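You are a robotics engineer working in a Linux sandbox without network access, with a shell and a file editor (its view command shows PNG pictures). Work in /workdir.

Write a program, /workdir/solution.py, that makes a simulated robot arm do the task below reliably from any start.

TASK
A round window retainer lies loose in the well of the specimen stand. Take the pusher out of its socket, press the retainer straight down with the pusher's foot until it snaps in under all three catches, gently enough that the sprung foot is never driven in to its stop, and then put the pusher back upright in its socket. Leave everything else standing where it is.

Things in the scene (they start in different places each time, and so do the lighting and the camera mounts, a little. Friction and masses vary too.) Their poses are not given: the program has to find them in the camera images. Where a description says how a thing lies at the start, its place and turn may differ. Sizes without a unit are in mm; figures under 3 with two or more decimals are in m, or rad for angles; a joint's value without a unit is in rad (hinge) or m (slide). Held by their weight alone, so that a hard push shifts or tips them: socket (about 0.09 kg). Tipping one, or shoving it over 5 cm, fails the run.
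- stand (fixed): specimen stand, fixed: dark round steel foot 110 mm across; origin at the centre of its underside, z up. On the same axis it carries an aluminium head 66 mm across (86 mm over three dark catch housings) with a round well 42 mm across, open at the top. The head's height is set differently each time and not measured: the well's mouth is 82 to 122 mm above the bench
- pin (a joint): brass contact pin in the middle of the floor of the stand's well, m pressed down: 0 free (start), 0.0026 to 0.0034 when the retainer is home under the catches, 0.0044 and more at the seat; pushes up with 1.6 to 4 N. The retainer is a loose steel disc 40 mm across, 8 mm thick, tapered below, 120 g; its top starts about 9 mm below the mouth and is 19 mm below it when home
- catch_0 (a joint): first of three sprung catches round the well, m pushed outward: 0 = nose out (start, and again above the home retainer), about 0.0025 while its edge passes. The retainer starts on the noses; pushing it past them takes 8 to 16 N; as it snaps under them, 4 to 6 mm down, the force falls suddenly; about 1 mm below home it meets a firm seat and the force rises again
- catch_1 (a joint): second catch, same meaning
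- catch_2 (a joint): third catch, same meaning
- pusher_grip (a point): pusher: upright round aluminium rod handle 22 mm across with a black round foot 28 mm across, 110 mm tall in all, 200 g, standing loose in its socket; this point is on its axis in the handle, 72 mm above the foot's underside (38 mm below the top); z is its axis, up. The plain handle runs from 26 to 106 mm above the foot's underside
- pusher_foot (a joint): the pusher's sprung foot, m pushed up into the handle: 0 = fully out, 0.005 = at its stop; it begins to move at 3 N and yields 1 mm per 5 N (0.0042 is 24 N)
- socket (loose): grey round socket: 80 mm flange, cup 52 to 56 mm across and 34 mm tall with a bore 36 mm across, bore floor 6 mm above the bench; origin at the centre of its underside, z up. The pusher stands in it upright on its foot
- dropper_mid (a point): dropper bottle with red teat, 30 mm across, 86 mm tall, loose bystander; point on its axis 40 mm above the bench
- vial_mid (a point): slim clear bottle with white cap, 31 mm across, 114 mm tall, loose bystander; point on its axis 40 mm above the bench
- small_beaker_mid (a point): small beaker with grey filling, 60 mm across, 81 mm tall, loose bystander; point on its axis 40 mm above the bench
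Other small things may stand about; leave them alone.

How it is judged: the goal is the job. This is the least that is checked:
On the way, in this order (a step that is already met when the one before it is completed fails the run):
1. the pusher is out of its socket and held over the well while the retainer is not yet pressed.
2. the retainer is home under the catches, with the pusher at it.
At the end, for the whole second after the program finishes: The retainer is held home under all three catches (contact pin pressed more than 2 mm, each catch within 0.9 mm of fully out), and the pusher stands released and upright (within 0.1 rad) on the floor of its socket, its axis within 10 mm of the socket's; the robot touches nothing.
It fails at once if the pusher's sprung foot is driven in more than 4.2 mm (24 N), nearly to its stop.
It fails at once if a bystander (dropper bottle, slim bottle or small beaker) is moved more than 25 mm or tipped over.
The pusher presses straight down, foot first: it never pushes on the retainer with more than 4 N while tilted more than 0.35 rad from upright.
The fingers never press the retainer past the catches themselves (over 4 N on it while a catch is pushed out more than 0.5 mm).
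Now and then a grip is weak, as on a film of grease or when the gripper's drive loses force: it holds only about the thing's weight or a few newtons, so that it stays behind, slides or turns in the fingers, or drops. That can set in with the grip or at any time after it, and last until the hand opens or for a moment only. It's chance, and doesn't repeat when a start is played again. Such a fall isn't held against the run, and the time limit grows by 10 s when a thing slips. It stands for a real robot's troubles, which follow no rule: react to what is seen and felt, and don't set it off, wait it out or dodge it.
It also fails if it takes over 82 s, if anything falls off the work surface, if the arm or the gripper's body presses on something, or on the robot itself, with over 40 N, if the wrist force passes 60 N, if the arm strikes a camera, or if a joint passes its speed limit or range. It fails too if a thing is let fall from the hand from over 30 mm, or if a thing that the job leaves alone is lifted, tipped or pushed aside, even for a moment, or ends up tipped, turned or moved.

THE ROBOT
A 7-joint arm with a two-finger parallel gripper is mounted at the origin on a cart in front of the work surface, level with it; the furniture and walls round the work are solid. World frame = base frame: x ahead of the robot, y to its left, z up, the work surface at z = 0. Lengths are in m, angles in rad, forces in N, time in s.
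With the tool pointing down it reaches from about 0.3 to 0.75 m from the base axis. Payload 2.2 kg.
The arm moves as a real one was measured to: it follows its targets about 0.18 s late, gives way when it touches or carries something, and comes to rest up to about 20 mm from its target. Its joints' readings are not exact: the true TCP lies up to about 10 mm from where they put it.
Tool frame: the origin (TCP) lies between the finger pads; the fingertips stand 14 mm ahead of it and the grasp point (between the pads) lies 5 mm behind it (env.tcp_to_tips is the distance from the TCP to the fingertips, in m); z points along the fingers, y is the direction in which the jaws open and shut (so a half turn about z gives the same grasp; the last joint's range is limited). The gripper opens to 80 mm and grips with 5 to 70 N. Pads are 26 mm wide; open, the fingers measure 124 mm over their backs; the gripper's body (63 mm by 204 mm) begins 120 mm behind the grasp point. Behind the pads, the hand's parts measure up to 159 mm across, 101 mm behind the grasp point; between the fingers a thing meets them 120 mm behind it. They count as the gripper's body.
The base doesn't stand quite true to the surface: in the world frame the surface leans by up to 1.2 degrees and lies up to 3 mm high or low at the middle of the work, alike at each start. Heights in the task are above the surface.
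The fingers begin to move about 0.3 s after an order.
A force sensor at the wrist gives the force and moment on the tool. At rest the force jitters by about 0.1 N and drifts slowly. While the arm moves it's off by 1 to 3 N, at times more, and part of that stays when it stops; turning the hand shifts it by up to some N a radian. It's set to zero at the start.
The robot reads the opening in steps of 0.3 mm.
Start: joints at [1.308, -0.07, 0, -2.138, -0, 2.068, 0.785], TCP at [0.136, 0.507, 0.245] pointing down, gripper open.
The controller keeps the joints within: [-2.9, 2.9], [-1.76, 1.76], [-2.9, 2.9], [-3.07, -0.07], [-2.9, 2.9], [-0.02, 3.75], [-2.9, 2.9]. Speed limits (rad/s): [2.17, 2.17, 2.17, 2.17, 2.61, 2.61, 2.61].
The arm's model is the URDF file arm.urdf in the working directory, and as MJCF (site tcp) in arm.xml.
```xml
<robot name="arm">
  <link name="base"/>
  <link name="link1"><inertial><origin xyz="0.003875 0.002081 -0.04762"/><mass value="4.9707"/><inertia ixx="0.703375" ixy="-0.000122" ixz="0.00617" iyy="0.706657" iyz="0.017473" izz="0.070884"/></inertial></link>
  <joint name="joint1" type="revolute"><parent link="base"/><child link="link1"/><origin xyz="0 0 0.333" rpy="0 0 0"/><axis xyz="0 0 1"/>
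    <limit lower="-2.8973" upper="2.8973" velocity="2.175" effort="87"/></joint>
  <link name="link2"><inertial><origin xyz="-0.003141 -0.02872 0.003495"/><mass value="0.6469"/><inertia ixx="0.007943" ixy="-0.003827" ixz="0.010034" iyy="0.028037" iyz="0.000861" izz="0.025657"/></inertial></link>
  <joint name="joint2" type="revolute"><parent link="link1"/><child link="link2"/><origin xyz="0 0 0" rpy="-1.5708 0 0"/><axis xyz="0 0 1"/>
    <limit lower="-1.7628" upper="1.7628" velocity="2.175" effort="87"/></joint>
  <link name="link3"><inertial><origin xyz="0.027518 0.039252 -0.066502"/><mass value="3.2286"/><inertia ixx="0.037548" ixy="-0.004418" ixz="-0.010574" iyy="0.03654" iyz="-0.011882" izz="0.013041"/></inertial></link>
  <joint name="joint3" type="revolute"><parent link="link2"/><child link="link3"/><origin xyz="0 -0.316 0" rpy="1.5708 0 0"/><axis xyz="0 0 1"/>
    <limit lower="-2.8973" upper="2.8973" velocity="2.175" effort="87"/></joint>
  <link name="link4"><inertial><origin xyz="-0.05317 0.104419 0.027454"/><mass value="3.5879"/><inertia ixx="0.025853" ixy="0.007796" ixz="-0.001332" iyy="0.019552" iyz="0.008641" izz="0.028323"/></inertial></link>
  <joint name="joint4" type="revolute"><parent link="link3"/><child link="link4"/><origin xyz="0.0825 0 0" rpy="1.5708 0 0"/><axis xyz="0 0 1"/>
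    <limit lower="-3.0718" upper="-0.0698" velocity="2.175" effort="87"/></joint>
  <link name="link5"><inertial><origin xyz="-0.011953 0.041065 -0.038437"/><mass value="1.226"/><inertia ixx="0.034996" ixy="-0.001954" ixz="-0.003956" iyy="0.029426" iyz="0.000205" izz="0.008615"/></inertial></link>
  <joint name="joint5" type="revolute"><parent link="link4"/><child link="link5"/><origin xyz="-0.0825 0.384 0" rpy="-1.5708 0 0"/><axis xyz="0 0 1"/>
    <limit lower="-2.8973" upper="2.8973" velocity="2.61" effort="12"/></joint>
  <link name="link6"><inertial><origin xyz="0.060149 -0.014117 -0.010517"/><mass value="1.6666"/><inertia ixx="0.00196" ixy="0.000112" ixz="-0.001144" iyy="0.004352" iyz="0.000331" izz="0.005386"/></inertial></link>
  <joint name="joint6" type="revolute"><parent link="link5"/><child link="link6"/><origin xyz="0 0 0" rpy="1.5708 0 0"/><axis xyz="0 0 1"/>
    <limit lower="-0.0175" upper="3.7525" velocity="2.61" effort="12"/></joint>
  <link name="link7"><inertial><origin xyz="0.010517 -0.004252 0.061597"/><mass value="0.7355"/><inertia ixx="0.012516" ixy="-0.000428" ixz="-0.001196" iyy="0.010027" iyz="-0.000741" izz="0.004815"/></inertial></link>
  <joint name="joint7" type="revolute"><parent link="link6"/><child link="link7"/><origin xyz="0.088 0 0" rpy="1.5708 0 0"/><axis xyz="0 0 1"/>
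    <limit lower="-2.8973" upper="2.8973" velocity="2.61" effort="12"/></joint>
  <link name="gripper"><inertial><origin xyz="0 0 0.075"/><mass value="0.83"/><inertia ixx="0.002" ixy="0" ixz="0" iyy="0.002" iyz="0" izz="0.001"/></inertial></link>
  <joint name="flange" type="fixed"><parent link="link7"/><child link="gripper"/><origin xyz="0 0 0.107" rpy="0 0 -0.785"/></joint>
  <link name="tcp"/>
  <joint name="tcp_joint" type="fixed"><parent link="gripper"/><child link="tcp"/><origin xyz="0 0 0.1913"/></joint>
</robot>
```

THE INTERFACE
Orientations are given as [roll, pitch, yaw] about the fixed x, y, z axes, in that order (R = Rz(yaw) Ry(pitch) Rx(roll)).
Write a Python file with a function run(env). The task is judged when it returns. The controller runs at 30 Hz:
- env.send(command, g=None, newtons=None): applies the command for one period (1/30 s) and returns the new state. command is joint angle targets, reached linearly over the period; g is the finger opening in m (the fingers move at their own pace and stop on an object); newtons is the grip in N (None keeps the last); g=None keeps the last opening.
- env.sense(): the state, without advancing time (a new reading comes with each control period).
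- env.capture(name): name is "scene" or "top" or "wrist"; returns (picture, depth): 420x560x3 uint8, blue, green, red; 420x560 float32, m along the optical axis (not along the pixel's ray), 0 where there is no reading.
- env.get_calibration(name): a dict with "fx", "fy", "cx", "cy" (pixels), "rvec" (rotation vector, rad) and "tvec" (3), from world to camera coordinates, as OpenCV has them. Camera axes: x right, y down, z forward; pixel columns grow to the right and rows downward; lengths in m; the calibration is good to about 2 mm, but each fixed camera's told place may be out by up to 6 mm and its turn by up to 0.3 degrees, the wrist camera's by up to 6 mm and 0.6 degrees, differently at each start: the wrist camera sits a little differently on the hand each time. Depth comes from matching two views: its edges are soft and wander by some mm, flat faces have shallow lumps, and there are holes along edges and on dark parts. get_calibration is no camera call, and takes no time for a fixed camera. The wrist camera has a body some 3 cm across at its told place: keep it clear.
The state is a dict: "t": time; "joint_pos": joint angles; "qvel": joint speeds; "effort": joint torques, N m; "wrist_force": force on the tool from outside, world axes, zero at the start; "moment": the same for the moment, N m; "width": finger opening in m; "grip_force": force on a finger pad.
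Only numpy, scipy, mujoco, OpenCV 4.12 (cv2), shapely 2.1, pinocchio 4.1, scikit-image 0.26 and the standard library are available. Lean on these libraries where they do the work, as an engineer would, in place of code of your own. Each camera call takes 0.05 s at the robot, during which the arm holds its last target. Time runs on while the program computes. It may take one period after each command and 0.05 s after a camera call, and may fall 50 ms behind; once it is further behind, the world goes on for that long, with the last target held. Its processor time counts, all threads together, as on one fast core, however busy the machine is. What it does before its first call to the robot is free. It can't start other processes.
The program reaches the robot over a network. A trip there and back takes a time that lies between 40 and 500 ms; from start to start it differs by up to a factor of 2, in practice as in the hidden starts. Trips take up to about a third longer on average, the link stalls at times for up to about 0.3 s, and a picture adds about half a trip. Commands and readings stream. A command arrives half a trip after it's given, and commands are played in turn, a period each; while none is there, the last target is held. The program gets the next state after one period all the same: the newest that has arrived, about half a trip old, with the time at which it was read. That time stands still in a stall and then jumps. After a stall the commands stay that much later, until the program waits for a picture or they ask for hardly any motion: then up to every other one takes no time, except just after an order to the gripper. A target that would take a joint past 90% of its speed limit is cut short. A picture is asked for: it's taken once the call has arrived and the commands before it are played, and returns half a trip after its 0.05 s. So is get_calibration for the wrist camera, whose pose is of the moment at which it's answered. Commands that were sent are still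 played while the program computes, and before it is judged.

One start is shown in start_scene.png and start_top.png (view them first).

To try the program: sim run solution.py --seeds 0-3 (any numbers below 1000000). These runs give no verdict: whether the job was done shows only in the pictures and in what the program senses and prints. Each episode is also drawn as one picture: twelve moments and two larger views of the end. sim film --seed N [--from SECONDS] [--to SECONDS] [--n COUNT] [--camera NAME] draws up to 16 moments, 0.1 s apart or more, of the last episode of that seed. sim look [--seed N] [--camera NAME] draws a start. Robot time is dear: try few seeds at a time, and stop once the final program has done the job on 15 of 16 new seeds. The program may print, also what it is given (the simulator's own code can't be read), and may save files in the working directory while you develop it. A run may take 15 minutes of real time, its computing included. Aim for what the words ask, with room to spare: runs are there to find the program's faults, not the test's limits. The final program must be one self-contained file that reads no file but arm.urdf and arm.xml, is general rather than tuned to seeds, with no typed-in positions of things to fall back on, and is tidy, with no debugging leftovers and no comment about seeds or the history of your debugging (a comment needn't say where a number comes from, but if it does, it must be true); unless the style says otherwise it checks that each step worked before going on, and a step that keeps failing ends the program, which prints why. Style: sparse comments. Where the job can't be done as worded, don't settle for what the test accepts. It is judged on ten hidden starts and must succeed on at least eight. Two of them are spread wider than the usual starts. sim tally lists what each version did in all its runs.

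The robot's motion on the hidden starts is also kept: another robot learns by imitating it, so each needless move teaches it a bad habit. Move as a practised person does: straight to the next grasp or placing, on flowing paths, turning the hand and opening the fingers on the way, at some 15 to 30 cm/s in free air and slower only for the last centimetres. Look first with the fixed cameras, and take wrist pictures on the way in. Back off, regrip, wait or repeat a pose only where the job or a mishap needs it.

View /workdir/start_scene.png

View /workdir/start_top.png

```bash
cd /workdir; ls -la; cat arm.xml; sim --help; sim run --help; nproc
```

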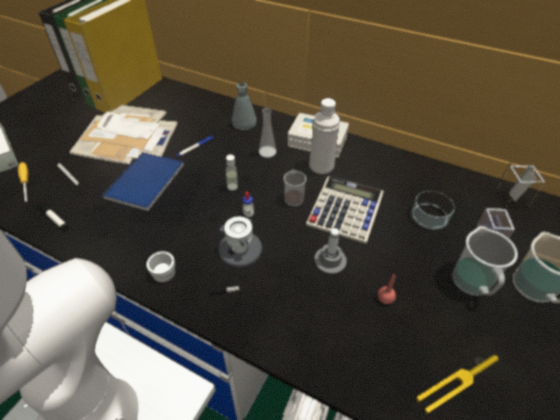

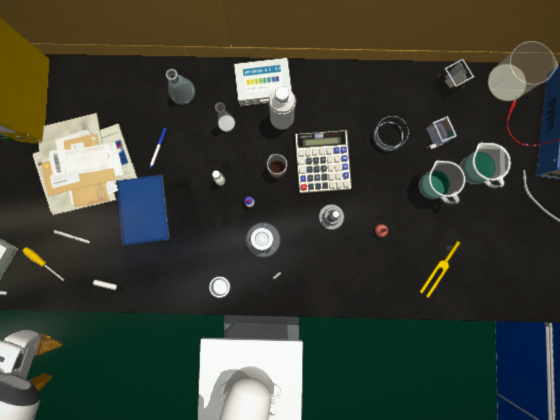

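```text
total 684
drwxr-xr-x  3 agent agent   4096 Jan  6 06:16 .
drwxr-xr-x 23 root  root    4096 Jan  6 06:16 ..
-rw-r--r--  1 agent agent   3568 Jan  1  1970 arm.urdf
-rw-r--r--  1 agent agent   2537 Jan  1  1970 arm.xml
drwxr-xr-x  2 agent agent   4096 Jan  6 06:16 pics
-rw-r--r--  1 agent agent 385968 Jan  1  1970 start_scene.png
-rw-r--r--  1 agent agent 289548 Jan  1  1970 start_top.png
<mujoco model="arm">
  <compiler angle="radian" eulerseq="XYZ"/>
  <worldbody>
    <body name="link1" pos="0 0 0.333" euler="0 0 0">
      <joint name="joint1" axis="0 0 1" range="-2.8973 2.8973" armature="0.14"/>
      <inertial pos="0.003875 0.002081 -0.04762" mass="4.9707" fullinertia="0.703375 0.706657 0.070884 -0.000122 0.00617 0.017473"/>
      <body name="link2" pos="0 0 0" euler="-1.5708 0 0">
        <joint name="joint2" axis="0 0 1" range="-1.7628 1.7628" armature="0.252"/>
        <inertial pos="-0.003141 -0.02872 0.003495" mass="0.6469" fullinertia="0.007943 0.028037 0.025657 -0.003827 0.010034 0.000861"/>
        <body name="link3" pos="0 -0.316 0" euler="1.5708 0 0">
          <joint name="joint3" axis="0 0 1" range="-2.8973 2.8973" armature="0.127"/>
          <inertial pos="0.027518 0.039252 -0.066502" mass="3.2286" fullinertia="0.037548 0.03654 0.013041 -0.004418 -0.010574 -0.011882"/>
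          <body name="link4" pos="0.0825 0 0" euler="1.5708 0 0">
            <joint name="joint4" axis="0 0 1" range="-3.0718 -0.0698" armature="0.0602"/>
            <inertial pos="-0.05317 0.104419 0.027454" mass="3.5879" fullinertia="0.025853 0.019552 0.028323 0.007796 -0.001332 0.008641"/>
            <body name="link5" pos="-0.0825 0.384 0" euler="-1.5708 0 0">
              <joint name="joint5" axis="0 0 1" range="-2.8973 2.8973" armature="0.0346"/>
              <inertial pos="-0.011953 0.041065 -0.038437" mass="1.226" fullinertia="0.034996 0.029426 0.008615 -0.001954 -0.003956 0.000205"/>
              <body name="link6" pos="0 0 0" euler="1.5708 0 0">
                <joint name="joint6" axis="0 0 1" range="-0.0175 3.7525" armature="0.0386"/>
                <inertial pos="0.060149 -0.014117 -0.010517" mass="1.6666" fullinertia="0.00196 0.004352 0.005386 0.000112 -0.001144 0.000331"/>
                <body name="link7" pos="0.088 0 0" euler="1.5708 0 0">
                  <joint name="joint7" axis="0 0 1" range="-2.8973 2.8973" armature="0.025"/>
                  <inertial pos="0.010517 -0.004252 0.061597" mass="0.7355" fullinertia="0.012516 0.010027 0.004815 -0.000428 -0.001196 -0.000741"/>
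                  <body name="gripper" pos="0 0 0.107" euler="0 0 -0.785">
                    <inertial pos="0 0 0.075" mass="0.83" diaginertia="0.002 0.002 0.001"/>
                    <site name="tcp" pos="0 0 0.1913"/>
                  </body>
                </body>
              </body>
            </body>
          </body>
        </body>
      </body>
    </body>
  </worldbody>
</mujoco>usage: sim [-h] {run,look,film,tally} ...

positional arguments:
  {run,look,film,tally}

options:
  -h, --help            show this help message and exit
usage: sim run [-h] [--seeds SEEDS] [--film] program

positional arguments:
  program

options:
  -h, --help     show this help message and exit
  --seeds SEEDS
  --film
4
```

```bash
cd /workdir; sim look --help; sim film --help; mkdir -p data; cat > grab.py <<'E'
import numpy as np, pickle, time, os
def run(env):
    d={}
    s=env.sense(); print(s)
    for n in ("top","scene","wrist"):
        d[n]=(env.capture(n),env.get_calibration(n)); print(n, env.sense()['t'], d[n][1])
    d['s']=env.sense()
    print([a for a in dir(env) if not a.startswith('_')], env.tcp_to_tips)
    k=len(os.listdir('/workdir/data'))
    pickle.dump(d,open(f'/workdir/data/g{k}_{os.getpid()}.pkl','wb'))
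E
time sim run grab.py --seeds 0-3; ls data pics
```

```text
usage: sim look [-h] [--seed SEED] [--camera CAMERA]

options:
  -h, --help       show this help message and exit
  --seed SEED
  --camera CAMERA
usage: sim film [-h] [--seed SEED] [--from START] [--to STOP] [--n N]
                [--camera CAMERA]

options:
  -h, --help       show this help message and exit
  --seed SEED
  --from START
  --to STOP
  --n N
  --camera CAMERA
seed 0: ran (2.65 s, 0.07 s of it while the program computed)
  peaks (forces smoothed over 0.04 s; joint_speed as a share of its limit): {'wrist_N': 0.03, 'joint_speed': 0.0}
  printed:
    {'t': 0.0, 'joint_pos': array([ 1.30799795e+00, -6.58900942e-02,  3.40889717e-06, -2.13796873e+00,
           -2.36720147e-07,  2.06793292e+00,  7.85003476e-01]), 'qvel': array([-0.00054227, -0.00058905, -0.00032849, -0.00034069,  0.00023189,
            0.00107243,  0.00034247]), 'effort': array([ -0.18897213, -28.58267358,  -0.24483546,  22.98839885,
             0.55339469,   2.49432305,  -0.07739601]), 'wrist_force': array([0., 0., 0.]), 'moment': array([-0.00189183, -0.0012237 , -0.00284561]), 'grip_force': 0.0, 'width': 0.08058}
    top 0.325 {'fx': 436.3217396445192, 'fy': 436.3217396445192, 'cx': 278.55261769597814, 'cy': 216.6449550710949, 'rvec': array([ 2.17997818, -2.17428734,  0.09118263]), 'tvec': array([-0.07482278,  0.5545769 ,  1.35445492])}
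    scene 0.6917 {'fx': 411.82880770158556, 'fy': 411.82880770158556, 'cx': 274.6128382164131, 'cy': 209.24836798034033, 'rvec': array([ 2.08672057, -1.27181093,  0.46550898]), 'tvec': array([-0.33403712,  0.36537083,  0.78881839])}
    wrist 1.2583 {'fx': 456.0359313376818, 'fy': 456.0359313376818, 'cx': 280.1996731028377, 'cy': 208.68064781225542, 'rvec': array([-2.83060409,  0.37432477,  0.05406786]), 'tvec': array([0.0072901 , 0.46557246, 0.56956987])}
    ['PlanningError', 'capture', 'get_calibration', 'send', 'sense', 'tcp_to_tips'] 0.014
seed 1: ran (2.88 s, 0.16 s of it while the program computed)
  peaks (forces smoothed over 0.04 s; joint_speed as a share of its limit): {'wrist_N': 0.03, 'joint_speed': 0.0}
  printed:
    {'t': 0.0, 'joint_pos': array([ 1.30800014e+00, -6.58880836e-02,  3.49303496e-07, -2.13797092e+00,
            3.83030693e-07,  2.06793872e+00,  7.84999139e-01]), 'qvel': array([-0.00045439, -0.00036589,  0.00081796,  0.00017915,  0.00030731,
            0.00061631,  0.00051463]), 'effort': array([ -0.1875952 , -28.57242791,  -0.23990999,  23.00059517,
             0.56252141,   2.4982581 ,  -0.07755643]), 'wrist_force': array([0., 0., 0.]), 'moment': array([ 0.00280807, -0.00642474,  0.00190083]), 'grip_force': 0.0, 'width': 0.08058}
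    top 0.4083 {'fx': 436.3217396445192, 'fy': 436.3217396445192, 'cx': 278.55261769597814, 'cy': 216.6449550710949, 'rvec': array([ 2.17089558, -2.21295698,  0.06963682]), 'tvec': array([-0.08105204,  0.52237389,  1.36278228])}
    scene 0.8417 {'fx': 411.82880770158556, 'fy': 411.82880770158556, 'cx': 274.6128382164131, 'cy': 209.24836798034033, 'rvec': array([ 2.09518294, -1.2404914 ,  0.48700355]), 'tvec': array([-0.33745385,  0.38493241,  0.76912469])}
    wrist 1.4417 {'fx': 456.0359313376818, 'fy': 456.0359313376818, 'cx': 280.1996731028377, 'cy': 208.68064781225542, 'rvec': array([-2.83060384,  0.37432449,  0.05406785]), 'tvec': array([0.00729138, 0.4655721 , 0.56957126])}
    ['PlanningError', 'capture', 'get_calibration', 'send', 'sense', 'tcp_to_tips'] 0.014
seed 2: ran (2.63 s, 0.26 s of it while the program computed)
  peaks (forces smoothed over 0.04 s; joint_speed as a share of its limit): {'wrist_N': 0.03, 'joint_speed': 0.0}
  printed:
    {'t': 0.0, 'joint_pos': array([ 1.30800309e+00, -6.58880085e-02,  1.76033360e-06, -2.13796894e+00,
           -2.00388391e-06,  2.06794048e+00,  7.85000602e-01]), 'qvel': array([ 0.00043322, -0.00012614,  0.00052928, -0.00077877,  0.00023313,
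            0.0003097 ,  0.00032888]), 'effort': array([ -0.18915697, -28.58183227,  -0.25522296,  22.98828709,
             0.5562016 ,   2.49501841,  -0.08847832]), 'wrist_force': array([0., 0., 0.]), 'moment': array([ 0.0007072 ,  0.00368953, -0.00200945]), 'grip_force': 0.0, 'width': 0.08058}
    top 0.5083 {'fx': 436.3217396445192, 'fy': 436.3217396445192, 'cx': 278.55261769597814, 'cy': 216.6449550710949, 'rvec': array([ 2.14343023, -2.2081622 ,  0.08161867]), 'tvec': array([-0.06949101,  0.54129186,  1.38197824])}
    scene 0.8083 {'fx': 411.82880770158556, 'fy': 411.82880770158556, 'cx': 274.6128382164131, 'cy': 209.24836798034033, 'rvec': array([ 2.10810951, -1.24387642,  0.48513124]), 'tvec': array([-0.34709765,  0.35845246,  0.79589796])}
    wrist 1.25 {'fx': 456.0359313376818, 'fy': 456.0359313376818, 'cx': 280.1996731028377, 'cy': 208.68064781225542, 'rvec': array([-2.83060393,  0.37432471,  0.0540678 ]), 'tvec': array([0.00728553, 0.46556793, 0.56957551])}
    ['PlanningError', 'capture', 'get_calibration', 'send', 'sense', 'tcp_to_tips'] 0.014
seed 3: ran (2.94 s, 0.18 s of it while the program computed)
  peaks (forces smoothed over 0.04 s; joint_speed as a share of its limit): {'wrist_N': 0.03, 'joint_speed': 0.0}
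  printed:
    {'t': 0.0, 'joint_pos': array([ 1.30800097e+00, -6.58884032e-02, -4.30924373e-07, -2.13796919e+00,
            3.33579233e-06,  2.06793756e+00,  7.85001293e-01]), 'qvel': array([ 1.19560610e-04, -7.54518046e-06,  5.05808085e-05, -6.38857284e-04,
           -5.79908841e-05, -2.05430114e-04,  2.50518267e-04]), 'effort': array([ -0.17875494, -28.57745702,  -0.24987381,  22.97893021,
             0.55593524,   2.50096525,  -0.07541811]), 'wrist_force': array([0., 0., 0.]), 'moment': array([-0.0018689 , -0.0025981 , -0.00397295]), 'grip_force': 0.0, 'width': 0.08058}
    top 0.4583 {'fx': 436.3217396445192, 'fy': 436.3217396445192, 'cx': 278.55261769597814, 'cy': 216.6449550710949, 'rvec': array([ 2.1697897 , -2.19762198,  0.06791783]), 'tvec': array([-0.0795761 ,  0.53556715,  1.38313214])}
    scene 0.8917 {'fx': 411.82880770158556, 'fy': 411.82880770158556, 'cx': 274.6128382164131, 'cy': 209.24836798034033, 'rvec': array([ 2.1335167 , -1.18704754,  0.490444  ]), 'tvec': array([-0.34515226,  0.3618858 ,  0.79231506])}
    wrist 1.525 {'fx': 456.0359313376818, 'fy': 456.0359313376818, 'cx': 280.1996731028377, 'cy': 208.68064781225542, 'rvec': array([-2.83060387,  0.3743245 ,  0.05406772]), 'tvec': array([0.00728816, 0.46557157, 0.5695701 ])}
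    ['PlanningError', 'capture', 'get_calibration', 'send', 'sense', 'tcp_to_tips'] 0.014
4 run
data:
g0_984.pkl
g1_979.pkl
g2_983.pkl
g3_982.pkl

pics:

real	2m22.539s
user	0m0.042s
sys	0m0.018s
```

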